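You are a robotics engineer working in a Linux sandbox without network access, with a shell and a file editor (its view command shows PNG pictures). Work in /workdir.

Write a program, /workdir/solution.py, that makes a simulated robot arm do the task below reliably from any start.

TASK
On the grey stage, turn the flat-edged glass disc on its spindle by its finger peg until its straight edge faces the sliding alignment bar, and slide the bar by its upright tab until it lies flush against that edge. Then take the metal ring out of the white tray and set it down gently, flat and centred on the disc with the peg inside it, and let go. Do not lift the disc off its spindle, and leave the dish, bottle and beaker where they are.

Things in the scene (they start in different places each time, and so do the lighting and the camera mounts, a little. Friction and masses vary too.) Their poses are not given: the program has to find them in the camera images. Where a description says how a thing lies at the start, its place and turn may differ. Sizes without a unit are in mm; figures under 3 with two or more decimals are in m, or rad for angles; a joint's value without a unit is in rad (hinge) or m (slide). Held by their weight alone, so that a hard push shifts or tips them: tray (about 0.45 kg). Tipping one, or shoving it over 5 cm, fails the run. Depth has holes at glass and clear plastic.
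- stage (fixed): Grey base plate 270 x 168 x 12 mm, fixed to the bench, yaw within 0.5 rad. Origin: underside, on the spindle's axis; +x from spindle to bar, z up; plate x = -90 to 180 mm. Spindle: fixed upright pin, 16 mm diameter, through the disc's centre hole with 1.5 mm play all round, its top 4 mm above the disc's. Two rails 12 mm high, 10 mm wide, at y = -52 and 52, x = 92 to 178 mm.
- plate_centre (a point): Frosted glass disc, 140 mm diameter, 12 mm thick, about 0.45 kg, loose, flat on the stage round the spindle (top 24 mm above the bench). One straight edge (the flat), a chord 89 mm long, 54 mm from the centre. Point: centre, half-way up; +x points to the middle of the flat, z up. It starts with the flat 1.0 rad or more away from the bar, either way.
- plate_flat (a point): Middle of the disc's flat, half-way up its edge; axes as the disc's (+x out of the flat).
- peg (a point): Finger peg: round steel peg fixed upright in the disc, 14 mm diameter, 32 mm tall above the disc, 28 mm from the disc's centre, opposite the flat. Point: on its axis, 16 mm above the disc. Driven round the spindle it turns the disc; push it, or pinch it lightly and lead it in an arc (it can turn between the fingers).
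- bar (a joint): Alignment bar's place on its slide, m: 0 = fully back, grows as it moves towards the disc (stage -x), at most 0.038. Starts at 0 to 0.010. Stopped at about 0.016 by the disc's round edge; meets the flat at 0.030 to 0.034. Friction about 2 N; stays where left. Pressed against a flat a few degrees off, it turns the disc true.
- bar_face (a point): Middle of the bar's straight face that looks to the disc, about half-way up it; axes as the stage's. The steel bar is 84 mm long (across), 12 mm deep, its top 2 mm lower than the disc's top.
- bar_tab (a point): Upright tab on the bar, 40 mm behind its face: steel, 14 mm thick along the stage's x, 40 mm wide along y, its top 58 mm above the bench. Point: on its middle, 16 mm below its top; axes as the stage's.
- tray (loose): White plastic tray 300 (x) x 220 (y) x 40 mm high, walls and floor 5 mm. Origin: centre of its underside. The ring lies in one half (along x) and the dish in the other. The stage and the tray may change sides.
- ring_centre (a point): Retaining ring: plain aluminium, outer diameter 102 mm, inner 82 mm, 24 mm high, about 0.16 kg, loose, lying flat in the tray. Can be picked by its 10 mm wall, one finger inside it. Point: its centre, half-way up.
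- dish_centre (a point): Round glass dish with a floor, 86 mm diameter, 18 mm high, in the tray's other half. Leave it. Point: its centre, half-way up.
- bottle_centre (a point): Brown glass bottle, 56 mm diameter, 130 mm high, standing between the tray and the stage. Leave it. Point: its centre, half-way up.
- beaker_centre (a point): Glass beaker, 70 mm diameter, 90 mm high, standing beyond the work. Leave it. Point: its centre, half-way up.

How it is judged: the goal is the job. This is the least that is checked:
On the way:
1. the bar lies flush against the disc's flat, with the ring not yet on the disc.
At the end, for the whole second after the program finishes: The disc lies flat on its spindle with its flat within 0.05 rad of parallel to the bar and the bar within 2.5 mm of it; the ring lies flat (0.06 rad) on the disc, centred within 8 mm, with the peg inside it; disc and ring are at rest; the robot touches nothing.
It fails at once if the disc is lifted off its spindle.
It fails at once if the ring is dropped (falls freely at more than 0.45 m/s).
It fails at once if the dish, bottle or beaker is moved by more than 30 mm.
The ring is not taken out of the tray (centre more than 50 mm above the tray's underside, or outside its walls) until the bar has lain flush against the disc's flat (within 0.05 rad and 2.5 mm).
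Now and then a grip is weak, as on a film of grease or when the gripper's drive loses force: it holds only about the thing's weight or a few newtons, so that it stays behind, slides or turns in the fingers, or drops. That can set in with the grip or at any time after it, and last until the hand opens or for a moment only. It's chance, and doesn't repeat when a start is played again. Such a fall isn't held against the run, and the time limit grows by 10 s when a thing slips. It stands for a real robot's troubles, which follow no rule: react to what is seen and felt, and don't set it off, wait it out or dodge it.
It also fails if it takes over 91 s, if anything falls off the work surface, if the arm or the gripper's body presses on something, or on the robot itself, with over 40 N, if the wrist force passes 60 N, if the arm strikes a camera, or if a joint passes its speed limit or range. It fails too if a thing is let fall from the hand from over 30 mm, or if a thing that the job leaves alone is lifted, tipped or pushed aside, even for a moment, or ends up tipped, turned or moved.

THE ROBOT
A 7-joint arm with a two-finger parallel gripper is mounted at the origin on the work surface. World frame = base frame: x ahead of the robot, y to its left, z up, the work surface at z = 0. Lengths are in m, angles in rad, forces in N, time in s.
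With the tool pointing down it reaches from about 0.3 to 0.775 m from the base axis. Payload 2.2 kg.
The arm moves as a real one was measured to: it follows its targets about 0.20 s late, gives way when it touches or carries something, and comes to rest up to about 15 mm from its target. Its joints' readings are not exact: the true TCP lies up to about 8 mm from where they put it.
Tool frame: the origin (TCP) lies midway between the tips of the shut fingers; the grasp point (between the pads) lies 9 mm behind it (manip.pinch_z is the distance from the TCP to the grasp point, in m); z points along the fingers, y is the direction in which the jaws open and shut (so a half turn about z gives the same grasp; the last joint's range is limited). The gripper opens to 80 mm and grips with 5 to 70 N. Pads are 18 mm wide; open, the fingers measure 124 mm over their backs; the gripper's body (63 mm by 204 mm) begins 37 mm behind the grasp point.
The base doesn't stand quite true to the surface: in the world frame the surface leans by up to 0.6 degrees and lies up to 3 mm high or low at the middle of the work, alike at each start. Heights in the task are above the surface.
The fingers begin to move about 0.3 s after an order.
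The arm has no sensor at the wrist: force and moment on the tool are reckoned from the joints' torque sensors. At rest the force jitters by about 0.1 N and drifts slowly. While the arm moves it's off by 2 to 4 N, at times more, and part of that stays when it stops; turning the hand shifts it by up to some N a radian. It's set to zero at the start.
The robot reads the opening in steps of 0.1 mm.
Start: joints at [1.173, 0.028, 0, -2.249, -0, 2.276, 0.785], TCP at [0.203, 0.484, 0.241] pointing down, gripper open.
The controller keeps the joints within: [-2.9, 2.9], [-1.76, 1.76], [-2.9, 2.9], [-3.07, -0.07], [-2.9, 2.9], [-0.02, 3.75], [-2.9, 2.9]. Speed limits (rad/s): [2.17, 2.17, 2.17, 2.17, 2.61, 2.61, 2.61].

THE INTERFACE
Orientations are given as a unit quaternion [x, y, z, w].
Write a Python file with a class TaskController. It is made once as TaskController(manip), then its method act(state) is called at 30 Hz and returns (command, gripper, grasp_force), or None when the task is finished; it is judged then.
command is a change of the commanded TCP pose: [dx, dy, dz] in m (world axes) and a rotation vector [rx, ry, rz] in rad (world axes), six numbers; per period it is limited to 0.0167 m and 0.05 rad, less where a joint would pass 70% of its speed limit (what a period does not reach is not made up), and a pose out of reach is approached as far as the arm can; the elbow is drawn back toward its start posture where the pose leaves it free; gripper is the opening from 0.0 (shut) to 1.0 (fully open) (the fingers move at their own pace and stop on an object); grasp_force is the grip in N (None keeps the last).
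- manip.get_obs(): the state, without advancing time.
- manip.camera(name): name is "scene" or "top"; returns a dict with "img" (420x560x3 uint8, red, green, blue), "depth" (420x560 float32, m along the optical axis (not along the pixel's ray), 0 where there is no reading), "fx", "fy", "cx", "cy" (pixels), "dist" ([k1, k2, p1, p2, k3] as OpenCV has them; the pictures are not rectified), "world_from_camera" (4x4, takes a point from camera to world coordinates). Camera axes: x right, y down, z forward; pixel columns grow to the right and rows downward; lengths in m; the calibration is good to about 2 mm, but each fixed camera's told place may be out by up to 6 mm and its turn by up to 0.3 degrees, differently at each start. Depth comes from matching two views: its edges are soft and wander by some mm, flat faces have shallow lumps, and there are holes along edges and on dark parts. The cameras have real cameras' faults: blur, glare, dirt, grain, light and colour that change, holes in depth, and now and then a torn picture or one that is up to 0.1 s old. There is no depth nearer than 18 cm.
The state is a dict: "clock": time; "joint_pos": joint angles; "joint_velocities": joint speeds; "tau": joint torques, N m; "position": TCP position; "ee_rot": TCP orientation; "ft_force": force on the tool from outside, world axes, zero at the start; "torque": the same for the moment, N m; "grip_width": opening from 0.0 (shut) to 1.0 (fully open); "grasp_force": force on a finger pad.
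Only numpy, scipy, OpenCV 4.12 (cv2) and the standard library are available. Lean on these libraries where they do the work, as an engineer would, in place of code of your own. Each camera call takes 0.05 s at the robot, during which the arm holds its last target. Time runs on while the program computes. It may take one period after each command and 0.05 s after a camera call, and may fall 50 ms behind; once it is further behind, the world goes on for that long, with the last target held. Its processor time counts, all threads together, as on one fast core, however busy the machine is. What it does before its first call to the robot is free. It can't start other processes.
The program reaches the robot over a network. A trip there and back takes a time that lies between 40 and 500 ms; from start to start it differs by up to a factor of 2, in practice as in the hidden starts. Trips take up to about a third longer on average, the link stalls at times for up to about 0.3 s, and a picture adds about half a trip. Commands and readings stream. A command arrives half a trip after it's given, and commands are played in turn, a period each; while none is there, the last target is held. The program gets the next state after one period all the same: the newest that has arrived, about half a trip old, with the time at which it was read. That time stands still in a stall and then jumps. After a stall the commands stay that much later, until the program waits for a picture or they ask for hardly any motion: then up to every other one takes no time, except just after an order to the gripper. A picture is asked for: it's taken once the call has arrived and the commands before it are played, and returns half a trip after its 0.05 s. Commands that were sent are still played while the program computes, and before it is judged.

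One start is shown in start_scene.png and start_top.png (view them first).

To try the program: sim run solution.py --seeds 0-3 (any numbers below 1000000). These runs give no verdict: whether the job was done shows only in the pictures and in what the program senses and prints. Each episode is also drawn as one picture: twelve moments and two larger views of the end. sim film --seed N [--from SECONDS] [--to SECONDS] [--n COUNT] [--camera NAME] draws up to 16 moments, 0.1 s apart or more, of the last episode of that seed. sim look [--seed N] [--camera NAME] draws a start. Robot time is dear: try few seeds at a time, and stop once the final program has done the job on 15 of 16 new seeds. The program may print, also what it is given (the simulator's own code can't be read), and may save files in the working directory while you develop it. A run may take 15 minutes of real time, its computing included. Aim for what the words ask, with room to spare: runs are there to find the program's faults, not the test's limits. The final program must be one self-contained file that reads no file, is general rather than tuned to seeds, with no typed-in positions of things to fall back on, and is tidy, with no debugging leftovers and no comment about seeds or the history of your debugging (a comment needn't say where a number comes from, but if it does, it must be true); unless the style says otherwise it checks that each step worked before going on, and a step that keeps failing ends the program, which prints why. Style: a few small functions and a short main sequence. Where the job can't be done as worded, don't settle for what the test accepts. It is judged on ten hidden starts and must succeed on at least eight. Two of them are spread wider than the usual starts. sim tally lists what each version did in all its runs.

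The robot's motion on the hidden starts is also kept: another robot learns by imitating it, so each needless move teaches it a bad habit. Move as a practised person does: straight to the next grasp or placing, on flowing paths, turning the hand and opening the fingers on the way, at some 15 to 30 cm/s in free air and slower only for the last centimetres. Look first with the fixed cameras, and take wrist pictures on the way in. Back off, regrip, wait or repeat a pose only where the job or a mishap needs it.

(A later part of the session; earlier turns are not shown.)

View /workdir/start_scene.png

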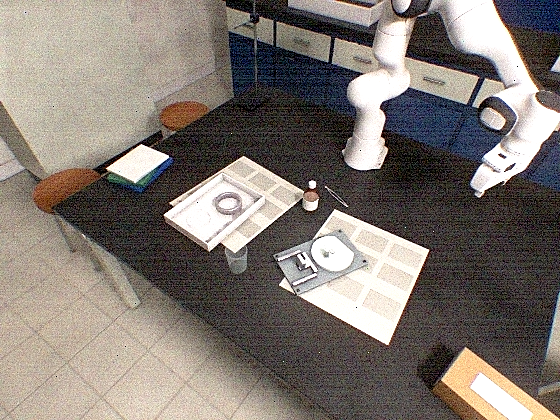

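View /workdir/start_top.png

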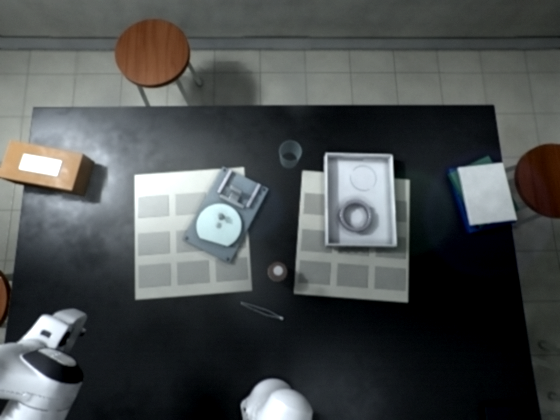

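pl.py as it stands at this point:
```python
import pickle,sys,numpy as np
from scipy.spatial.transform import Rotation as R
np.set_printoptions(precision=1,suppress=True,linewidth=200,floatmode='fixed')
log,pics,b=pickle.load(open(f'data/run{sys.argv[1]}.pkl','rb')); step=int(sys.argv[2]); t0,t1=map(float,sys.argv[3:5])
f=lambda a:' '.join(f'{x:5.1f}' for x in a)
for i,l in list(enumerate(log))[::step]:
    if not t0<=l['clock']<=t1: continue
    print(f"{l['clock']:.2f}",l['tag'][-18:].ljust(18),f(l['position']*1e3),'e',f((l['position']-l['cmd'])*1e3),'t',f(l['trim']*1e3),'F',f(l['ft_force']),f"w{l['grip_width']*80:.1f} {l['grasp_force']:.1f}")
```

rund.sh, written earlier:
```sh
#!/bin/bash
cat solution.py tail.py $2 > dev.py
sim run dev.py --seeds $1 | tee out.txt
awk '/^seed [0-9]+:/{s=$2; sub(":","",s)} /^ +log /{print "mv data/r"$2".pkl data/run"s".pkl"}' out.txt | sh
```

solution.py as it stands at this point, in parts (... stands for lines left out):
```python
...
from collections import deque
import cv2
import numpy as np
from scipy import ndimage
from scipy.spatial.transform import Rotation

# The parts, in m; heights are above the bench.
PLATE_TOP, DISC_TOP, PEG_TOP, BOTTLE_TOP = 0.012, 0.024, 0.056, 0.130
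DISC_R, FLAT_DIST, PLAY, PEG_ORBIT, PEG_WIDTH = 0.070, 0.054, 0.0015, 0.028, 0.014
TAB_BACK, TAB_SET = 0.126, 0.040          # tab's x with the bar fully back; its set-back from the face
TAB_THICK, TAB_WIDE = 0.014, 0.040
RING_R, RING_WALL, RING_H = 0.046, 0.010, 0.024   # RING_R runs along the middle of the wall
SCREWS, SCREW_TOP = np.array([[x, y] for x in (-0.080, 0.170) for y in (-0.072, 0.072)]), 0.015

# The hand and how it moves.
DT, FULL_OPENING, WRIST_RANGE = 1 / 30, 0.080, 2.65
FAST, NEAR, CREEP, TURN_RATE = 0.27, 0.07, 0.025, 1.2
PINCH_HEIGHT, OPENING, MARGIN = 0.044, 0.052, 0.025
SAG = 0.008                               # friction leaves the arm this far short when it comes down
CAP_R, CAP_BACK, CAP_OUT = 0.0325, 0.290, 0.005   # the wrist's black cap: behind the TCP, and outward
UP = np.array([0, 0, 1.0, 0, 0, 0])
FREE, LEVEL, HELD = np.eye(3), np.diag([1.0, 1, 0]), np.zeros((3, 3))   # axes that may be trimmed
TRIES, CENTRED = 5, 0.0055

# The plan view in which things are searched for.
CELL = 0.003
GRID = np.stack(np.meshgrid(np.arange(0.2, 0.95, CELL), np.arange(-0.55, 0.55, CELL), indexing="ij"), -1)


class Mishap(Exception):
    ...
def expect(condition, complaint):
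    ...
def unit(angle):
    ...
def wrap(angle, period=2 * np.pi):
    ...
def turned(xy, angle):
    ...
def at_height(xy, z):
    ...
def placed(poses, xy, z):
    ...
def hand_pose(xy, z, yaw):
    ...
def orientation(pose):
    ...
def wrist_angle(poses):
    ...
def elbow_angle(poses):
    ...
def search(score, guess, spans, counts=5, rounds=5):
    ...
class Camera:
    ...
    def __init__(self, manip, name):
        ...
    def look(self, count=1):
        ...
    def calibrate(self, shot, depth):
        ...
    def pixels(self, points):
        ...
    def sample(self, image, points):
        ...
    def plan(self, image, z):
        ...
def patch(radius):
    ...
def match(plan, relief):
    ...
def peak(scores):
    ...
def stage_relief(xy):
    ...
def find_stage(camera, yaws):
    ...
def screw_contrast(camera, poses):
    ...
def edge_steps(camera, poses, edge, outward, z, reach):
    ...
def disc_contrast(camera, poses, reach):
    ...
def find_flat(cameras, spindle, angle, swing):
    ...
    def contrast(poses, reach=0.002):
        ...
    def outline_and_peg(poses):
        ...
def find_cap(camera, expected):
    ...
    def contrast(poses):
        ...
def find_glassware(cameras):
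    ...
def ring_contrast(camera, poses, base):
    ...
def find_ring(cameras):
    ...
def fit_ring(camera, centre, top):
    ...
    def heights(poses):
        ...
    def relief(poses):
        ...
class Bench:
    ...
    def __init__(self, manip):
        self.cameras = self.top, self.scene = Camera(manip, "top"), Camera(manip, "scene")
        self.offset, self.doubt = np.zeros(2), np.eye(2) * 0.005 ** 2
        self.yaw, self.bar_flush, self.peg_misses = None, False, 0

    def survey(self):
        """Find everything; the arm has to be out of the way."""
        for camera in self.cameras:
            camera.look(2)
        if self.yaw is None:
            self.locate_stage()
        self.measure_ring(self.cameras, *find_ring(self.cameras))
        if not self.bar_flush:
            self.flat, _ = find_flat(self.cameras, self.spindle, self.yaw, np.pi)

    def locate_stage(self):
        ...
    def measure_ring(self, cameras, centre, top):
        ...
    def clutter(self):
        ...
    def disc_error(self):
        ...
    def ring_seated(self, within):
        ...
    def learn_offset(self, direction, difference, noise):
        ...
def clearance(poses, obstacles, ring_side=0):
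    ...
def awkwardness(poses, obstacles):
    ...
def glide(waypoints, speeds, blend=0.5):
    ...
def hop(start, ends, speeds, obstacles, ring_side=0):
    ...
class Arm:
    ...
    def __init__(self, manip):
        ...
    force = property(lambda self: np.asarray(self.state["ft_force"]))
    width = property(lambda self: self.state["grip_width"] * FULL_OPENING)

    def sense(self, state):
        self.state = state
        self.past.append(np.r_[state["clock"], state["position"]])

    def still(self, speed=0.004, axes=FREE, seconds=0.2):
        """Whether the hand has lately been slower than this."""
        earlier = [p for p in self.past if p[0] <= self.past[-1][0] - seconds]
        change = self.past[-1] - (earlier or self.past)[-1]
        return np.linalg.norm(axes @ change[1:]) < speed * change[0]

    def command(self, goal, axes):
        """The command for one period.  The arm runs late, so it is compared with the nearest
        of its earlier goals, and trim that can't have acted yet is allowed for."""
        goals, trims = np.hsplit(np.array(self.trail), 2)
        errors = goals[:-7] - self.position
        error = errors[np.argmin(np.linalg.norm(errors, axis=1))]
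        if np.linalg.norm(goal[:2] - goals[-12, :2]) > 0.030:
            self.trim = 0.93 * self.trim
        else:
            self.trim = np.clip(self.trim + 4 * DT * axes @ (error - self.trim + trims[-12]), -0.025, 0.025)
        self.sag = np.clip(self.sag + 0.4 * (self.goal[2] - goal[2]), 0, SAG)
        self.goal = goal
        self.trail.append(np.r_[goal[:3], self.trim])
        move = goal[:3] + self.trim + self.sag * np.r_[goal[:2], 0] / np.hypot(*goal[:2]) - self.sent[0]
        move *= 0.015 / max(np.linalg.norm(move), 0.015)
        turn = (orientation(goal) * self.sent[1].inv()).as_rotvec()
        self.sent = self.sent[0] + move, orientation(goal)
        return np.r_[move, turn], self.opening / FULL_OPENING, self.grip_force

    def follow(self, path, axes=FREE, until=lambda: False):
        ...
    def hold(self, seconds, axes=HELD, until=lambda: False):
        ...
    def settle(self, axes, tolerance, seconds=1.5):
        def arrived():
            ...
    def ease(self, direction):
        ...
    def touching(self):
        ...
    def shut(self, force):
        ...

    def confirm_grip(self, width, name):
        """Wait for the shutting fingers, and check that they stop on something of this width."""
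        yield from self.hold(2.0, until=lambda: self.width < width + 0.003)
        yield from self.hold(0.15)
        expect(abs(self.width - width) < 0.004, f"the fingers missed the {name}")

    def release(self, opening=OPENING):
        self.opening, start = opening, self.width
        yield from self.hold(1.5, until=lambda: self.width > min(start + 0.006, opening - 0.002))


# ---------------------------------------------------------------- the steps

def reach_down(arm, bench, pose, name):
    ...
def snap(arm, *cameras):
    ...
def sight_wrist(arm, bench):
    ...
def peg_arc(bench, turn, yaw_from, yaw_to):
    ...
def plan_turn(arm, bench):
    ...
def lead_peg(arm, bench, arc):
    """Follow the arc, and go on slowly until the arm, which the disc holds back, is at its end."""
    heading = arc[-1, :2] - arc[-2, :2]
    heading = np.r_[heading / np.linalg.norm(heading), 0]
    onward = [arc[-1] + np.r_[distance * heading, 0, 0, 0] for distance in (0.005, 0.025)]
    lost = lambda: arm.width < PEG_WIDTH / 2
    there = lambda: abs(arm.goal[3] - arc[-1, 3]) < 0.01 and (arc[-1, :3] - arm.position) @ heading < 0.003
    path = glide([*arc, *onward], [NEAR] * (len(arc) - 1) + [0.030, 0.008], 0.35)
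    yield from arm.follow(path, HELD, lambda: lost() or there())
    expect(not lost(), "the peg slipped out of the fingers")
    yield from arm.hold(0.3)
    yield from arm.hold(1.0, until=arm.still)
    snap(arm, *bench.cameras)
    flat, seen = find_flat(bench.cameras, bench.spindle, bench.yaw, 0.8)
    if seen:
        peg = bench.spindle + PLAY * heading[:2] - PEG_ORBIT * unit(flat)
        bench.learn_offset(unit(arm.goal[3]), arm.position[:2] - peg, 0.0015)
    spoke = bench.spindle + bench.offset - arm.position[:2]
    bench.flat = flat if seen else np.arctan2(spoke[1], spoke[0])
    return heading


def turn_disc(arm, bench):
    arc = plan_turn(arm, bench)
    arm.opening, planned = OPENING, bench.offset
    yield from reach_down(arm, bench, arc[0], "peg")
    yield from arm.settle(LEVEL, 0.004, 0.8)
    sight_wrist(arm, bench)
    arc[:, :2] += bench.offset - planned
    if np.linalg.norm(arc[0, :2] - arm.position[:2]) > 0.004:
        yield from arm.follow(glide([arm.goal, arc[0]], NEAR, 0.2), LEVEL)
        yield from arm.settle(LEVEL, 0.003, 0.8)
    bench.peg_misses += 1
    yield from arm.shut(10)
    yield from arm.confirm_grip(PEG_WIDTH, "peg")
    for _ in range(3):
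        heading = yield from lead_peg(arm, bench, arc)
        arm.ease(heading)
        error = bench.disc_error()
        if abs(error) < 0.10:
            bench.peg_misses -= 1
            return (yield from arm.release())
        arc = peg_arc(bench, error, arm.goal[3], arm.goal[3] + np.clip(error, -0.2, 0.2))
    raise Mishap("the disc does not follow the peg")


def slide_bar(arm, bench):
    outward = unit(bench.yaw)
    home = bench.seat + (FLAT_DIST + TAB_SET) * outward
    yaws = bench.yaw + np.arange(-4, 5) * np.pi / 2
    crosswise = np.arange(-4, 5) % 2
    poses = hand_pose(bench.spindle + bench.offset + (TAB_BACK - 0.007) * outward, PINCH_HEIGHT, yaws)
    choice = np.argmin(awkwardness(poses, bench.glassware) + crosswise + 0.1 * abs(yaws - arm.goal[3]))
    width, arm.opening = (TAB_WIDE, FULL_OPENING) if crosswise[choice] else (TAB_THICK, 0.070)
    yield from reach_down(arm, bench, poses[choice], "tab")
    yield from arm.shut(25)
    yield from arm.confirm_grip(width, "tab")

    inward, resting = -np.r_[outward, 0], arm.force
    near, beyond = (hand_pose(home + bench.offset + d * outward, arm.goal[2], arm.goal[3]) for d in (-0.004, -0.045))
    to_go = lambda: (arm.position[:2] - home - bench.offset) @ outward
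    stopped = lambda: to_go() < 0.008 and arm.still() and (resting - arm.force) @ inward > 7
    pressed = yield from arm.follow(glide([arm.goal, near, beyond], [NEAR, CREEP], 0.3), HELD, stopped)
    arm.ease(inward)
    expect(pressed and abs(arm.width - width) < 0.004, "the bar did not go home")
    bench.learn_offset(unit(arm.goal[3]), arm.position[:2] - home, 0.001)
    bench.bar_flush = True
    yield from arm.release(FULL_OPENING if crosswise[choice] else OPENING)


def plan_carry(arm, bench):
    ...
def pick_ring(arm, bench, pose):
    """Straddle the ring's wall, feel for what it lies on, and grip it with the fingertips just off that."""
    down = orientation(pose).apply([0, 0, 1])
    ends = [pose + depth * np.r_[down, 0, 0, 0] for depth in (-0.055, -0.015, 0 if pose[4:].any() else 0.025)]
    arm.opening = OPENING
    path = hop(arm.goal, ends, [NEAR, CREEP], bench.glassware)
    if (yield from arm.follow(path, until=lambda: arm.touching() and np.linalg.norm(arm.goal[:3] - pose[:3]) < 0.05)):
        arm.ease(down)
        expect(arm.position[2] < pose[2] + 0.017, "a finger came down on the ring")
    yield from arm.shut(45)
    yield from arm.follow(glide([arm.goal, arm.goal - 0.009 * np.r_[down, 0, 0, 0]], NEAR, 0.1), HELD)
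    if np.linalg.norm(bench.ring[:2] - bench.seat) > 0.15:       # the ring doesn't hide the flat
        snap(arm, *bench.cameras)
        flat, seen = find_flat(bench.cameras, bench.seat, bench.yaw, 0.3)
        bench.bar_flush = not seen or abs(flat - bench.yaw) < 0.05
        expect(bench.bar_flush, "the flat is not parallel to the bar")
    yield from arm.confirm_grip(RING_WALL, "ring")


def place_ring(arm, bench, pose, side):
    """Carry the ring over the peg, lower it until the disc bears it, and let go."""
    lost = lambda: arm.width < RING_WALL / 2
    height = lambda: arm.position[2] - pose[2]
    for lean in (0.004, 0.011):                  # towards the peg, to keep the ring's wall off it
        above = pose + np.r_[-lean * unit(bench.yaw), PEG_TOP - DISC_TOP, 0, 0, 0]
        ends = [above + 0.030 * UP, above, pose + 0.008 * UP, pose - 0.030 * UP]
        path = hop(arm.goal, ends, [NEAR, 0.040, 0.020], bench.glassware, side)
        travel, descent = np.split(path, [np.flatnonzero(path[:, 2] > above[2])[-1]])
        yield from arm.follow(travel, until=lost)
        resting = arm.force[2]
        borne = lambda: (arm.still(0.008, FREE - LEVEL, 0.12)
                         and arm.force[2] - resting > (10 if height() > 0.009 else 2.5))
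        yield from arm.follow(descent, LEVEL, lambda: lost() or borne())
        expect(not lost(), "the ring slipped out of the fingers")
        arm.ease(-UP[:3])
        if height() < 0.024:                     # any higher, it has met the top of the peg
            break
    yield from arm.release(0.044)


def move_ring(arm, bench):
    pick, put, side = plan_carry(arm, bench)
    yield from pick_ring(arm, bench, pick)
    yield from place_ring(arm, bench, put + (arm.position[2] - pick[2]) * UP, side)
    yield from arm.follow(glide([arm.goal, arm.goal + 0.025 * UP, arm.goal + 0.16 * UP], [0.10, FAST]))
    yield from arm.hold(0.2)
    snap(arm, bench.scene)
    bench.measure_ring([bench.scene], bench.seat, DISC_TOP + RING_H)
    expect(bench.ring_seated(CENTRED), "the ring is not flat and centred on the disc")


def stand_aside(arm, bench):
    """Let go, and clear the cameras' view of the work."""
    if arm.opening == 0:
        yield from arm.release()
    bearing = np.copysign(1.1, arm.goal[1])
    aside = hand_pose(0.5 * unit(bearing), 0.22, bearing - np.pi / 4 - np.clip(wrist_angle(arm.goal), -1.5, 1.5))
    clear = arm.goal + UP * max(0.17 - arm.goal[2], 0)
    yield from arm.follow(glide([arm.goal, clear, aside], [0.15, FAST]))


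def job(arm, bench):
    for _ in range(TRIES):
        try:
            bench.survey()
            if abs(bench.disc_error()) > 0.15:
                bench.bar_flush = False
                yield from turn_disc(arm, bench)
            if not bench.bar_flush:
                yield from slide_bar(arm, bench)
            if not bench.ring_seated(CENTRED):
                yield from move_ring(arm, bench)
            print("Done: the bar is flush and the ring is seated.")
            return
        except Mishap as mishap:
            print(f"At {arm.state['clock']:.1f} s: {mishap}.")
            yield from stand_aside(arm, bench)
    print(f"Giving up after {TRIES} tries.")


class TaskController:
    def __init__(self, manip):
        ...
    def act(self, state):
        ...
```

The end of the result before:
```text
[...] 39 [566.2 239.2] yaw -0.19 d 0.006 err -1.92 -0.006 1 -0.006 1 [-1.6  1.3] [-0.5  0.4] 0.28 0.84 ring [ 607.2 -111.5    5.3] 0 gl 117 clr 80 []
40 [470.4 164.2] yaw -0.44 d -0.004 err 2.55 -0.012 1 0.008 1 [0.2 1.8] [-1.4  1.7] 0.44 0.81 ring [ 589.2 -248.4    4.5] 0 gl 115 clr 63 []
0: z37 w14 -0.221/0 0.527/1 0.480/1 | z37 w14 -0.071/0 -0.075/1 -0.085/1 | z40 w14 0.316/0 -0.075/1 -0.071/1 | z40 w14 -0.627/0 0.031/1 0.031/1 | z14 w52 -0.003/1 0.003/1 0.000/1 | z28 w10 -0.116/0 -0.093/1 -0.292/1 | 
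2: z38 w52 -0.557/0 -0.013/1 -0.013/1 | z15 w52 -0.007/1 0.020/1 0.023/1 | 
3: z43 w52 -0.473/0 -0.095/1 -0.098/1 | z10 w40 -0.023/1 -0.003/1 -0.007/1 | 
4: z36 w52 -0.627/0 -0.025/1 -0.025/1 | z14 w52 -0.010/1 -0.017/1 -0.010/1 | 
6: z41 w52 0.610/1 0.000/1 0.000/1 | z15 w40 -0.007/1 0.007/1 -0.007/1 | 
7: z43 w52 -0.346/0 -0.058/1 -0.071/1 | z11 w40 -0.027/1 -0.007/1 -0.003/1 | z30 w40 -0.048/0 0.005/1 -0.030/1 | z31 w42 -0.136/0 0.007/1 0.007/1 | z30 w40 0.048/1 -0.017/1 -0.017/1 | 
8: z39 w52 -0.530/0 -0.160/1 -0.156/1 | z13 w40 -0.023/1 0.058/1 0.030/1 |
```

```bash
cd /workdir; python3 - <<'E'
s=open('solution.py').read()
def rep(a,b,new):
    global s
    i=s.index(a); j=s.index(b,i); s=s[:i]+new+s[j:]
def sub(a,b):
    global s
    assert a in s,a
    s=s.replace(a,b)
rep("    snap(arm, *bench.cameras)\n    flat, seen = find_flat(bench.cameras, bench.spindle","    return heading",'''    snap(arm, bench.scene)
    spoke = bench.spindle + bench.offset - arm.position[:2]
    bench.flat = np.arctan2(spoke[1], spoke[0])
    flat, seen = find_flat([bench.scene], bench.spindle, bench.flat, 0.3)
    if seen:
        bench.flat, peg = flat, bench.spindle + PLAY * heading[:2] - PEG_ORBIT * unit(flat)
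        bench.learn_offset(unit(arm.goal[3]), arm.position[:2] - peg, 0.0015)
''')
rep("        flat, seen = find_flat(bench.cameras, bench.seat","        expect(bench.bar_flush",'''        sightings = [find_flat([camera], bench.seat, bench.yaw, 0.3) for camera in bench.cameras]
        bench.bar_flush = min((abs(flat - bench.yaw) for flat, seen in sightings if seen), default=0) < 0.045
''')
rep("def slide_bar","    inward, resting",'''def grip_tab(arm, bench):
    """Pinch the tab by its faces or, where there is no room for that, by its edges."""
    yaws, edgewise = bench.yaw + np.arange(-4, 5) * np.pi / 2, np.arange(-4, 5) % 2
    poses = hand_pose(bench.spindle + bench.offset + bench.tab * unit(bench.yaw), PINCH_HEIGHT, yaws)
    cost = awkwardness(poses, bench.glassware) + np.where(edgewise, 1, 10 * bench.ring_seated(0.03))
    choice = np.argmin(cost + 0.1 * abs(yaws - arm.goal[3]))
    width, arm.opening = (TAB_WIDE, FULL_OPENING) if edgewise[choice] else (TAB_THICK, 0.064)
    yield from reach_down(arm, bench, poses[choice], "tab")
    yield from arm.shut(25)
    yield from arm.confirm_grip(width, "tab")


def slide_bar(arm, bench):
    """Slide the bar until the hand has stopped and the force has built up, where the flat should be."""
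    yield from grip_tab(arm, bench)
    outward, width = unit(bench.yaw), arm.width
    home = bench.seat + (FLAT_DIST + TAB_SET) * outward
''')
sub('''    expect(pressed and abs''','''    bench.tab = FLAT_DIST + TAB_SET + to_go()
    expect(pressed and abs''')
sub("    yield from arm.release(FULL_OPENING if crosswise[choice] else OPENING)","    yield from arm.release()")
sub('''    def release(self, opening=OPENING):
        self.opening, start = opening, self.width
        yield from self.hold(1.5, until=lambda: self.width > min(start + 0.006, opening - 0.002))''','''    def release(self):
        start = self.width
        self.opening = min(start + 0.034, FULL_OPENING)
        yield from self.hold(1.5, until=lambda: self.width > start + 0.004)''')
sub("arm.release(0.044)","arm.release()")
sub("        self.yaw, self.bar_flush, self.peg_misses = None, False, 0","        self.yaw, self.tab, self.peg_misses = None, TAB_START, 0\n        self.bar_flush = self.bar_jolted = False")
sub("TAB_BACK, TAB_SET = 0.126, 0.040          # tab's x with the bar fully back; its set-back from the face","TAB_START, TAB_SET = 0.121, 0.040         # the tab's x in the middle of its starting range; its set-back")
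sub("    bench.bar_flush = True\n","    bench.bar_flush, bench.bar_jolted = True, False\n")
sub("        if not self.bar_flush:\n            self.flat","        self.bar_jolted |= np.linalg.norm(self.ring[:2] - self.seat) < 0.2 and not self.ring_seated(0.015) and self.bar_flush\n        if not self.bar_flush:\n            self.flat")
sub('''                yield from move_ring(arm, bench)
''','''                yield from move_ring(arm, bench)
            if bench.bar_jolted:
                yield from slide_bar(arm, bench)
                yield from withdraw(arm)
''')
sub('''            if abs(bench.disc_error()) > 0.15:
                bench.bar_flush = False
''','''            if not bench.bar_flush and abs(bench.disc_error()) > 0.12:
''')
sub('''    yield from arm.follow(glide([arm.goal, arm.goal + 0.025 * UP, arm.goal + 0.16 * UP], [0.10, FAST]))
''','''    yield from withdraw(arm)
''')
sub("def move_ring",'''def withdraw(arm):
    yield from arm.follow(glide([arm.goal, arm.goal + 0.025 * UP, arm.goal + 0.16 * UP], [0.10, FAST]))


def move_ring''')
open('solution.py','w').write(s)
E
python3 pl.py 8 4 6.5 13; python3 pl.py 6 4 4 10
```

```text
6.56 /confirm_grip/hold 491.7 -160.9  38.8 e   3.1  -1.7  -5.2 t  -1.6  -1.4  -3.4 F   6.6  -0.7   0.3 w51.6 0.0
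6.70 /confirm_grip/hold 491.6 -161.1  38.4 e   3.1  -1.8  -5.6 t  -1.6  -1.4  -3.4 F   6.5  -0.7   0.1 w40.5 0.0
6.82 /confirm_grip/hold 491.6 -161.3  38.2 e   3.0  -2.0  -5.8 t  -1.6  -1.4  -3.4 F   6.7  -0.8   0.1 w29.0 0.0
6.97 /confirm_grip/hold 491.7 -161.3  37.9 e   3.1  -2.1  -6.1 t  -1.6  -1.4  -3.4 F   6.8  -0.8   0.3 w14.2 0.6
7.10 turn_disc/lead_peg 491.8 -161.3  37.8 e   0.9  -3.1  -6.2 t  -1.6  -1.4  -3.4 F   5.8  -0.0   2.1 w13.6 10.0
7.23 turn_disc/lead_peg 491.8 -161.3  37.8 e   1.1  -3.0  -6.2 t  -1.6  -1.4  -3.4 F   5.8  -0.3   2.1 w13.6 10.0
7.37 turn_disc/lead_peg 492.2 -161.2  37.9 e   3.5  -2.0  -6.1 t  -1.6  -1.4  -3.4 F   5.8  -1.5   0.5 w13.6 10.0
7.50 turn_disc/lead_peg 492.4 -161.2  37.9 e   7.8  -0.6  -6.1 t  -1.6  -1.4  -3.4 F   5.8  -0.9   2.4 w13.6 10.0
7.63 turn_disc/lead_peg 492.4 -161.6  37.9 e  12.1  -0.3  -6.1 t  -1.6  -1.4  -3.4 F   5.2   0.3   2.3 w13.6 10.0
7.77 turn_disc/lead_peg 491.5 -162.9  37.8 e  15.7  -1.5  -6.2 t  -1.6  -1.4  -3.4 F   2.8   2.7   3.5 w13.6 10.0
7.89 turn_disc/lead_peg 488.9 -164.9  37.7 e  17.6  -4.2  -6.3 t  -1.6  -1.4  -3.4 F   2.9   1.1   3.5 w13.7 10.0
8.03 turn_disc/lead_peg 484.7 -166.0  37.6 e  17.6  -6.7  -6.4 t  -1.6  -1.4  -3.4 F   1.4   0.1   3.6 w13.7 10.0
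8.15 turn_disc/lead_peg 481.0 -166.3  37.6 e  17.8  -9.0  -6.4 t  -1.6  -1.4  -3.4 F   0.6  -1.0   3.5 w13.7 10.0
8.29 turn_disc/lead_peg 476.2 -165.8  37.5 e  16.7 -11.2  -6.5 t  -1.6  -1.4  -3.4 F  -0.5   0.3   2.1 w13.7 10.0
8.43 turn_disc/lead_peg 471.5 -164.7  37.5 e  15.1 -13.2  -6.5 t  -1.6  -1.4  -3.4 F  -1.4   0.7   3.4 w13.7 10.0
8.56 turn_disc/lead_peg 467.3 -163.4  37.4 e  13.5 -15.5  -6.6 t  -1.6  -1.4  -3.4 F  -4.0   0.6   4.0 w13.7 9.9
8.69 turn_disc/lead_peg 463.4 -160.7  37.4 e  11.6 -16.8  -6.6 t  -1.6  -1.4  -3.4 F  -3.2   1.2   3.5 w13.7 10.0
8.82 turn_disc/lead_peg 460.1 -158.1  37.3 e   9.8 -18.1  -6.7 t  -1.6  -1.4  -3.4 F  -4.0   3.0   3.8 w13.6 10.0
8.97 turn_disc/lead_peg 457.1 -154.8  37.3 e   7.8 -17.9  -6.7 t  -1.6  -1.4  -3.4 F  -3.8   3.6   3.9 w13.6 10.0
9.10 turn_disc/lead_peg 454.8 -151.6  37.3 e   6.1 -16.0  -6.7 t  -1.6  -1.4  -3.4 F  -3.5   0.7   3.2 w13.6 9.9
9.22 turn_disc/lead_peg 454.0 -150.4  37.3 e   5.6 -15.8  -6.7 t  -1.6  -1.4  -3.4 F  -3.0   1.3   2.5 w13.6 9.9
9.37 turn_disc/lead_peg 453.5 -149.4  37.3 e   5.4 -15.9  -6.7 t  -1.6  -1.4  -3.4 F  -3.9   0.8   2.7 w13.6 9.9
9.50 turn_disc/lead_peg 453.3 -149.1  37.3 e   5.6 -16.5  -6.7 t  -1.6  -1.4  -3.4 F  -4.5   0.8   2.5 w13.6 9.9
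9.63 turn_disc/lead_peg 453.2 -148.9  37.3 e   5.9 -17.3  -6.7 t  -1.6  -1.4  -3.4 F  -4.2   0.7   2.1 w13.6 9.9
9.77 turn_disc/lead_peg 453.1 -148.7  37.3 e   6.2 -18.2  -6.7 t  -1.6  -1.4  -3.4 F  -3.8   0.3   2.0 w13.6 9.9
9.90 turn_disc/lead_peg 453.1 -148.6  37.2 e   6.4 -19.0  -6.8 t  -1.6  -1.4  -3.4 F  -3.7  -0.1   2.3 w13.6 10.0
10.03 turn_disc/lead_peg 453.0 -148.4  37.2 e   6.7 -19.8  -6.8 t  -1.6  -1.4  -3.4 F  -3.9  -0.5   1.8 w13.6 10.0
10.17 turn_disc/lead_peg 452.8 -148.2  37.2 e   7.0 -20.6  -6.8 t  -1.6  -1.4  -3.4 F  -4.1  -0.8   1.5 w13.6 10.0
10.29 turn_disc/lead_peg 452.6 -147.9  37.2 e   7.1 -21.4  -6.8 t  -1.6  -1.4  -3.4 F  -4.0  -1.0   2.3 w13.6 10.0
10.43 turn_disc/lead_peg 452.3 -147.5  37.2 e   7.1 -22.0  -6.8 t  -1.6  -1.4  -3.4 F  -3.9  -1.5   2.1 w13.6 10.0
10.57 turn_disc/lead_peg 452.0 -147.3  37.2 e   7.2 -22.7  -6.8 t  -1.6  -1.4  -3.4 F  -3.8  -1.9   1.9 w13.6 10.0
10.70 turn_disc/lead_peg 451.8 -147.0  37.2 e   7.3 -23.4  -6.8 t  -1.6  -1.4  -3.4 F  -3.7  -2.2   2.0 w13.6 10.0
10.83 turn_disc/lead_peg 451.4 -146.4  37.2 e   7.3 -23.9  -6.8 t  -1.6  -1.4  -3.4 F  -3.6  -2.8   2.0 w13.6 10.0
10.97 turn_disc/lead_peg 450.9 -145.6  37.1 e   7.1 -24.0  -6.9 t  -1.6  -1.4  -3.4 F  -4.0  -2.9   2.3 w13.6 10.0
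11.02 turn_disc/lead_peg 450.6 -145.1  37.1 e   7.3 -24.6  -6.9 t  -1.6  -1.4  -3.4 F  -4.0  -2.3   2.7 w13.6 10.0
11.23 disc/lead_peg/hold 449.5 -142.9  37.1 e   6.4 -23.1  -6.9 t  -1.6  -1.4  -3.4 F  -4.3  -1.4   1.8 w13.6 10.0
11.37 disc/lead_peg/hold 449.1 -141.8  37.1 e   6.0 -22.0  -6.9 t  -1.6  -1.4  -3.4 F  -4.5  -1.4   2.0 w13.6 10.0
11.48 disc/lead_peg/hold 448.8 -141.1  37.1 e   5.7 -21.3  -6.9 t  -1.6  -1.4  -3.4 F  -4.6  -1.5   1.5 w13.6 10.0
11.62 disc/lead_peg/hold 448.6 -139.9  37.1 e   5.5 -20.2  -6.9 t  -1.6  -1.4  -3.4 F  -3.7  -1.1   1.1 w13.6 10.0
11.77 disc/lead_peg/hold 448.4 -138.7  37.1 e   5.3 -18.9  -6.9 t  -1.6  -1.4  -3.4 F  -4.8  -1.7   1.7 w13.6 10.0
11.90 disc/lead_peg/hold 448.3 -138.2  37.1 e   5.2 -18.5  -6.9 t  -1.6  -1.4  -3.4 F  -4.4  -1.5   1.3 w13.6 10.0
12.39 turn_disc/lead_peg 448.3 -138.2  37.1 e  -2.1   0.3  -6.9 t  -2.6   1.2  -3.4 F  -4.3  -1.4   1.3 w13.6 10.0
12.53 turn_disc/lead_peg 448.4 -138.7  37.2 e  -2.3   1.3  -6.8 t  -2.6   1.2  -3.4 F  -3.4   3.8  -1.4 w13.6 10.0
12.66 turn_disc/lead_peg 448.7 -139.1  37.1 e  -2.9   4.7  -6.9 t  -2.6   1.2  -3.4 F  -5.3   4.7   2.4 w13.6 10.0
12.78 turn_disc/lead_peg 448.9 -140.0  37.2 e  -3.6   7.2  -6.8 t  -2.6   1.2  -3.4 F  -3.1   4.2  -1.5 w13.6 10.0
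12.93 disc/lead_peg/hold 449.6 -142.7  37.5 e  -3.0   4.5  -6.5 t  -2.6   1.2  -3.4 F  -2.5   6.2  -4.1 w13.6 10.0
4.01 rn_disc/reach_down 474.7 -101.5 154.4 e -15.6  26.9  68.9 t   0.6   1.0  -2.4 F  -0.2  -0.2  -0.4 w52.0 0.0
4.15 rn_disc/reach_down 484.3 -123.8 143.2 e  -6.1   4.7  72.4 t   1.2   2.4  -3.1 F   0.8  -1.9   1.6 w52.0 0.0
4.28 rn_disc/reach_down 488.5 -129.9 125.5 e  -1.8  -1.5  65.3 t   1.4   2.7  -2.5 F   0.3  -1.2   1.4 w52.0 0.0
4.41 rn_disc/reach_down 490.0 -128.2 105.1 e  -0.3   0.2  53.7 t   1.3   1.9  -2.5 F   0.4  -1.0   0.2 w52.0 0.0
4.55 rn_disc/reach_down 490.6 -125.3  82.4 e   0.3   3.2  36.7 t   1.1   0.9  -2.9 F   0.2  -1.4   0.5 w52.0 0.0
4.68 rn_disc/reach_down 491.1 -124.1  66.4 e   0.7   4.4  22.4 t   1.0  -0.1  -3.0 F  -0.7  -1.7   0.3 w52.0 0.0
4.82 n_disc/settle/hold 491.8 -124.7  56.0 e   1.5   3.8  12.0 t   0.6  -0.9  -3.0 F  -1.1  -1.1   0.5 w52.0 0.0
4.94 n_disc/settle/hold 492.3 -126.0  49.1 e   2.0   2.4   5.1 t   0.1  -1.2  -3.0 F  -1.0  -1.1   0.3 w52.0 0.0
5.08 n_disc/settle/hold 492.5 -127.6  43.8 e   2.2   0.9  -0.2 t  -0.4  -1.2  -3.0 F  -1.5  -1.2   0.1 w52.0 0.0
5.21 n_disc/settle/hold 492.9 -128.3  42.0 e   2.6   0.1  -2.0 t  -1.0  -1.1  -3.0 F  -1.5  -1.3   0.2 w52.0 0.0
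5.33 n_disc/settle/hold 493.3 -128.6  41.7 e   3.0  -0.2  -2.3 t  -1.7  -1.1  -3.0 F  -1.8  -1.2   0.5 w52.0 0.0
5.85 /confirm_grip/hold 493.3 -129.4  40.3 e   3.0  -0.9  -3.7 t  -1.7  -1.1  -3.0 F  -1.4  -1.0   0.8 w52.0 0.0
5.97 /confirm_grip/hold 493.3 -129.6  40.2 e   3.0  -1.2  -3.8 t  -1.7  -1.1  -3.0 F  -1.3  -0.7   0.7 w52.0 0.0
6.09 /confirm_grip/hold 493.4 -129.4  40.1 e   3.0  -1.0  -3.9 t  -1.7  -1.1  -3.0 F  -1.2  -0.6   0.8 w52.0 0.0
6.25 /confirm_grip/hold 493.4 -129.5  39.8 e   3.0  -1.1  -4.2 t  -1.7  -1.1  -3.0 F  -0.9  -0.2   0.9 w43.6 0.0
6.38 /confirm_grip/hold 493.3 -129.8  39.6 e   3.0  -1.4  -4.4 t  -1.7  -1.1  -3.0 F  -1.0  -0.1   0.7 w31.4 0.0
6.51 /confirm_grip/hold 493.2 -130.0  39.3 e   2.9  -1.6  -4.7 t  -1.7  -1.1  -3.0 F  -1.2  -0.3   0.5 w18.2 0.0
6.65 /confirm_grip/hold 493.4 -130.2  39.2 e   3.1  -1.7  -4.8 t  -1.7  -1.1  -3.0 F  -2.5   0.2   3.3 w13.6 10.0
6.78 turn_disc/lead_peg 493.5 -130.2  39.2 e  -1.1  -1.9  -4.8 t  -1.7  -1.1  -3.0 F  -2.5   0.3   3.5 w13.6 10.0
6.92 turn_disc/lead_peg 493.9 -130.2  39.4 e   0.5  -2.9  -4.6 t  -1.7  -1.1  -3.0 F  -1.6  -0.4  -1.4 w13.6 10.0
7.04 turn_disc/lead_peg 494.2 -129.9  39.3 e   3.6  -5.5  -4.7 t  -1.7  -1.1  -3.0 F  -2.1  -0.3  -0.4 w13.6 10.0
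7.17 turn_disc/lead_peg 494.3 -129.5  39.3 e   6.3  -8.7  -4.7 t  -1.7  -1.1  -3.0 F  -1.8  -0.7   1.2 w13.6 10.0
7.31 turn_disc/lead_peg 494.1 -129.4  39.2 e   8.1 -12.5  -4.8 t  -1.7  -1.1  -3.0 F  -4.1  -0.3   6.2 w13.6 10.0
7.44 turn_disc/lead_peg 493.5 -128.6  39.1 e   8.9 -16.0  -4.9 t  -1.7  -1.1  -3.0 F  -1.8  -2.6   5.1 w13.6 10.0
7.57 turn_disc/lead_peg 492.3 -126.6  39.1 e   8.3 -18.4  -4.9 t  -1.7  -1.1  -3.0 F  -1.6  -5.4   5.3 w13.6 10.0
7.71 turn_disc/lead_peg 490.0 -123.2  39.1 e   6.1 -19.4  -4.9 t  -1.7  -1.1  -3.0 F  -1.6  -3.8   6.4 w13.6 10.0
7.84 turn_disc/lead_peg 487.8 -119.4  39.0 e   3.6 -19.6  -5.0 t  -1.7  -1.1  -3.0 F  -2.3  -5.2   5.0 w13.6 10.0
7.97 turn_disc/lead_peg 486.3 -115.5  39.0 e   1.8 -18.2  -5.0 t  -1.7  -1.1  -3.0 F  -3.9  -7.3   6.4 w13.6 10.0
8.12 turn_disc/lead_peg 485.4 -112.3  39.0 e   0.8 -16.2  -5.0 t  -1.7  -1.1  -3.0 F  -4.4 -10.1   5.7 w13.6 10.0
8.25 turn_disc/lead_peg 485.2 -111.7  39.0 e   0.5 -16.6  -5.0 t  -1.7  -1.1  -3.0 F  -3.8  -9.5   5.0 w13.6 10.0
8.38 turn_disc/lead_peg 485.1 -111.1  39.0 e   0.3 -17.1  -5.0 t  -1.7  -1.1  -3.0 F  -4.3 -10.3   5.2 w13.6 10.0
8.52 turn_disc/lead_peg 485.0 -110.6  39.0 e   0.1 -17.7  -5.0 t  -1.7  -1.1  -3.0 F  -4.5 -11.1   5.7 w13.6 10.0
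8.65 turn_disc/lead_peg 485.0 -110.4  39.0 e   0.0 -18.5  -5.0 t  -1.7  -1.1  -3.0 F  -4.6 -11.3   5.8 w13.6 10.0
8.78 turn_disc/lead_peg 485.0 -110.2  39.0 e  -0.1 -19.4  -5.0 t  -1.7  -1.1  -3.0 F  -4.7 -11.5   5.8 w13.6 10.0
8.92 turn_disc/lead_peg 484.9 -110.0  39.0 e  -0.2 -20.3  -5.0 t  -1.7  -1.1  -3.0 F  -4.8 -12.1   5.9 w13.6 10.0
9.04 turn_disc/lead_peg 484.9 -109.8  39.0 e  -0.4 -21.2  -5.0 t  -1.7  -1.1  -3.0 F  -4.7 -12.2   5.4 w13.6 10.0
9.18 turn_disc/lead_peg 484.8 -109.6  38.9 e  -0.5 -21.9  -5.1 t  -1.7  -1.1  -3.0 F  -4.9 -12.7   5.7 w13.6 10.0
9.31 turn_disc/lead_peg 484.7 -109.1  38.9 e  -0.8 -22.6  -5.1 t  -1.7  -1.1  -3.0 F  -4.7 -13.3   5.8 w13.6 10.0
9.45 turn_disc/lead_peg 484.4 -108.4  38.9 e  -1.2 -22.9  -5.1 t  -1.7  -1.1  -3.0 F  -4.8 -13.9   5.5 w13.6 10.0
9.57 turn_disc/lead_peg 484.1 -107.6  38.9 e  -1.6 -23.1  -5.1 t  -1.7  -1.1  -3.0 F  -4.8 -14.0   6.0 w13.6 10.0
9.72 turn_disc/lead_peg 483.8 -106.4  38.9 e  -1.9 -23.0  -5.1 t  -1.7  -1.1  -3.0 F  -5.3 -13.9   6.4 w13.6 10.0
9.81 disc/lead_peg/hold 483.6 -105.4  38.9 e  -2.2 -22.3  -5.1 t  -1.7  -1.1  -3.0 F  -5.3 -13.6   6.0 w13.6 10.0
9.97 disc/lead_peg/hold 483.3 -103.2  38.9 e  -2.5 -20.1  -5.1 t  -1.7  -1.1  -3.0 F  -5.9 -12.4   5.6 w13.6 10.0
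```

```bash
cd /workdir; python3 - <<'E'
s=open('solution.py').read()
def rep(a,b,new):
    global s
    i=s.index(a); j=s.index(b,i); s=s[:i]+new+s[j:]
def sub(a,b):
    global s
    assert a in s,a
    s=s.replace(a,b)
rep("    def still(","    def command",'''    def velocity(self, seconds=0.12):
        earlier = [p for p in self.past if p[0] <= self.past[-1][0] - seconds]
        change = self.past[-1] - (earlier or self.past)[-1]
        return change[1:] / max(change[0], DT)

    def still(self, speed=0.004):
        return np.linalg.norm(self.velocity(0.2)) < speed

''')
sub('''        borne = lambda: (arm.still(0.008, FREE - LEVEL, 0.12)
                         and arm.force[2] - resting > (10 if height() > 0.009 else 2.5))''','''        borne = lambda: arm.velocity()[2] > -0.008 and arm.force[2] - resting > (10 if height() > 0.009 else 2.5)''')
rep("    onward = [arc","    snap(arm, bench.scene)",'''    onward = arc[-1] + np.r_[0.040 * heading, 0, 0, 0]
    lost = lambda: arm.width < PEG_WIDTH / 2
    to_go = lambda: (arc[-1, :3] - arm.position - COAST * arm.velocity()) @ heading
    there = lambda: (arm.goal[:3] - arc[-1, :3]) @ heading > 0 and abs(arm.goal[3] - arc[-1, 3]) < 0.05 and to_go() < 0
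    yield from arm.follow(glide([*arc, onward], [NEAR] * (len(arc) - 1) + [0.022], 0.35), HELD, lambda: lost() or there())
    expect(not lost(), "the peg slipped out of the fingers")
    arm.ease(heading)
    yield from arm.hold(0.3)
    yield from arm.hold(1.0, until=arm.still)
''')
sub("    return heading\n","")
sub("        heading = yield from lead_peg(arm, bench, arc)\n        arm.ease(heading)\n","        yield from lead_peg(arm, bench, arc)\n")
sub("abs(error) < 0.10","abs(error) < ALIGNED"); sub("abs(bench.disc_error()) > 0.12","abs(bench.disc_error()) > ALIGNED")
sub("TRIES, CENTRED = 5, 0.0055","COAST = 0.27                              # s for which the arm goes on after it is told to stop\nTRIES, ALIGNED, CENTRED = 5, 0.11, 0.0055")
open('solution.py','w').write(s)
E
./rund.sh 5,8,9,11,17,27; python3 an.py 5 8 9 11 17 27
```

View /workdir/a.png

```text
seed 5: stopped at 91.01 s: out of time (91.01 s, 0.62 s of it while the program computed)
  peaks (forces smoothed over 0.04 s; joint_speed as a share of its limit): {'wrist_N': 10.32, 'joint_speed': 0.58}
  printed:
      learn [1. 0.] 5.6 -> [4.3 0. ] derr -2.867
      learn [0. 1.] 6.6 -> [4.3 5. ] derr -2.867
      learn [-0.21 -0.98] -4.3 -> [4.1 4. ] derr 0.124
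      learn [-0.09 -1.  ] -4.8 -> [4.  4.2] derr 0.087
      learn [ 0.98 -0.21] 4.6 -> [5.4 4. ] derr 0.087
    At 22.5 s: the flat is not parallel to the bar.
      learn [ 0.98 -0.21] 4.6 -> [5.4 3.9] derr 0.013
    At 39.5 s: the flat is not parallel to the bar.
      learn [ 0.98 -0.21] 4.6 -> [5.5 3.9] derr 0.013
    At 56.4 s: the flat is not parallel to the bar.
      learn [ 0.98 -0.21] 4.6 -> [5.5 3.9] derr 0.013
    At 73.0 s: the flat is not parallel to the bar.
      learn [ 0.98 -0.21] 4.6 -> [5.5 3.9] derr 0.01
    log 3147860
    At 89.9 s: the flat is not parallel to the bar.
seed 8: ran (35.12 s, 0.21 s of it while the program computed)
  peaks (forces smoothed over 0.04 s; joint_speed as a share of its limit): {'wrist_N': 11.61, 'joint_speed': 0.49}
  printed:
      learn [1. 0.] 2.6 -> [2. 0.] derr -1.786
      learn [0. 1.] 0.5 -> [2.  0.4] derr -1.786
      learn [ 0.28 -0.96] 2.6 -> [ 2.4 -1.3] derr 0.018
      learn [-0.96 -0.28] -2.4 -> [ 2.8 -1.2] derr 0.018
    Done: the bar is flush and the ring is seated.
    end 30.5 offset [ 2.8 -1.2] derr 0.018 ring [ 2.2 -2. ] 0.022
    log 3367549
seed 9: ran (46.92 s, 0.81 s of it while the program computed)
  peaks (forces smoothed over 0.04 s; joint_speed as a share of its limit): {'wrist_N': 12.78, 'joint_speed': 0.45}
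  printed:
      learn [1. 0.] 2.1 -> [1.6 0. ] derr -1.024
      learn [0. 1.] 1.0 -> [1.6 0.7] derr -1.024
      learn [ 0.65 -0.76] -5.4 -> [-1.2  4. ] derr -0.465
    At 6.9 s: the peg slipped out of the fingers.
      learn [1. 0.] 1.9 -> [-0.1  4.5] derr 0.55
      learn [0. 1.] 0.6 -> [-0.6  3.4] derr 0.55
    At 15.1 s: the fingers missed the peg.
      learn [1. 0.] 1.8 -> [-0.   3.7] derr 0.958
      learn [0. 1.] 0.5 -> [-0.3  3. ] derr 0.958
    At 23.1 s: the fingers missed the peg.
      learn [1. 0.] 1.8 -> [0.1 3.1] derr 1.758
      learn [0. 1.] 0.6 -> [-0.   2.7] derr 1.758
    At 32.0 s: the fingers missed the peg.
      learn [1. 0.] 1.9 -> [0.3 2.8] derr -0.739
      learn [0. 1.] 0.0 -> [0.2 2.4] derr -0.739
    At 40.3 s: the fingers missed the peg.
    Giving up after 5 tries.
    end 43.6 offset [0.2 2.4] derr -0.739 ring [ -37.9 -424.6] 0.006
    log 3151131
seed 11: ran (38.14 s, 0.29 s of it while the program computed)
  peaks (forces smoothed over 0.04 s; joint_speed as a share of its limit): {'wrist_N': 12.23, 'joint_speed': 0.49}
  printed:
      learn [1. 0.] 9.0 -> [6.9 0. ] derr 2.448
      learn [0. 1.] 0.0 -> [6.9 0. ] derr 2.448
      learn [0.45 0.89] 6.1 -> [7.8 2. ] derr 0.205
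      learn [0.27 0.96] 2.8 -> [7.9 1.4] derr 0.039
      learn [ 0.89 -0.45] 8.3 -> [9.4 0.8] derr 0.039
    Done: the bar is flush and the ring is seated.
    end 33.4 offset [9.4 0.8] derr 0.039 ring [2.9 3.2] 0.024
    log 3116721
seed 17: ran (34.18 s, 0.27 s of it while the program computed)
  peaks (forces smoothed over 0.04 s; joint_speed as a share of its limit): {'wrist_N': 12.09, 'joint_speed': 0.44}
  printed:
      learn [1. 0.] 5.8 -> [4.4 0. ] derr -1.344
      learn [0. 1.] -4.8 -> [ 4.4 -3.7] derr -1.344
      learn [-0.13 -0.99] 9.2 -> [ 3.8 -8.1] derr 0.22
      learn [ 0.07 -1.  ] 6.3 -> [ 3.4 -7.2] derr 0.003
      learn [ 0.99 -0.13] 7.7 -> [ 6.3 -7.4] derr 0.003
    Done: the bar is flush and the ring is seated.
    end 29.3 offset [ 6.3 -7.4] derr 0.003 ring [-1.3  0.4] 0.023
    log 3428501
seed 27: ran (34.69 s, 0.33 s of it while the program computed)
  peaks (forces smoothed over 0.04 s; joint_speed as a share of its limit): {'wrist_N': 12.36, 'joint_speed': 0.58}
  printed:
      learn [1. 0.] -0.5 -> [-0.4  0. ] derr 1.606
      learn [0. 1.] 2.7 -> [-0.4  2.1] derr 1.606
      learn [0.17 0.98] 4.8 -> [-0.   4.1] derr -0.167
      learn [0.33 0.94] 1.6 -> [-0.7  3.3] derr -0.019
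      learn [ 0.98 -0.17] -0.0 -> [0.3 3. ] derr -0.019
    At 28.2 s: the ring is not flat and centred on the disc.
    Done: the bar is flush and the ring is seated.
    end 30.2 offset [0.3 3. ] derr -0.019 ring [0.5 1.6] 0.025
    log 3156694
seed 5 drawn, picture: /workdir/pics/film_62_5.png
seed 8 drawn, picture: /workdir/pics/film_62_8.png
seed 9 drawn, picture: /workdir/pics/film_62_9.png
seed 11 drawn, picture: /workdir/pics/film_62_11.png
seed 17 drawn, picture: /workdir/pics/film_62_17.png
seed 27 drawn, picture: /workdir/pics/film_62_27.png
6 run
5 sp [450.3 276.6] ring [ 212.8 -450.2] z 5 8 sp [ 475.9 -135.2] ring [ 2.8 -2. ] z 23 track [ 2.8 -1.3] jaw [ -0.3 -10. ] w 9.1 dz -2.1 zgrip 12.0
9 sp [431.3 144.7] ring [ -37.  -423.7] z 6 11 sp [ 392.9 -248.8] ring [2.1 2.8] z 24 track [ 3.8 -0.1] jaw [ 0.3 10. ] w 9.9 dz -4.6 zgrip 14.6
17 sp [ 555.6 -219. ] ring [-1.7  0.6] z 25 track [2.5 0.1] jaw [2.7 9.6] w 10.1 dz -2.0 zgrip 13.9
27 sp [484.6 125.6] ring [ 6.9 -6.7] z 24 track [3.3 0.9] jaw [-0.3 10. ] w 10.2 dz 3.2 zgrip 9.5
```

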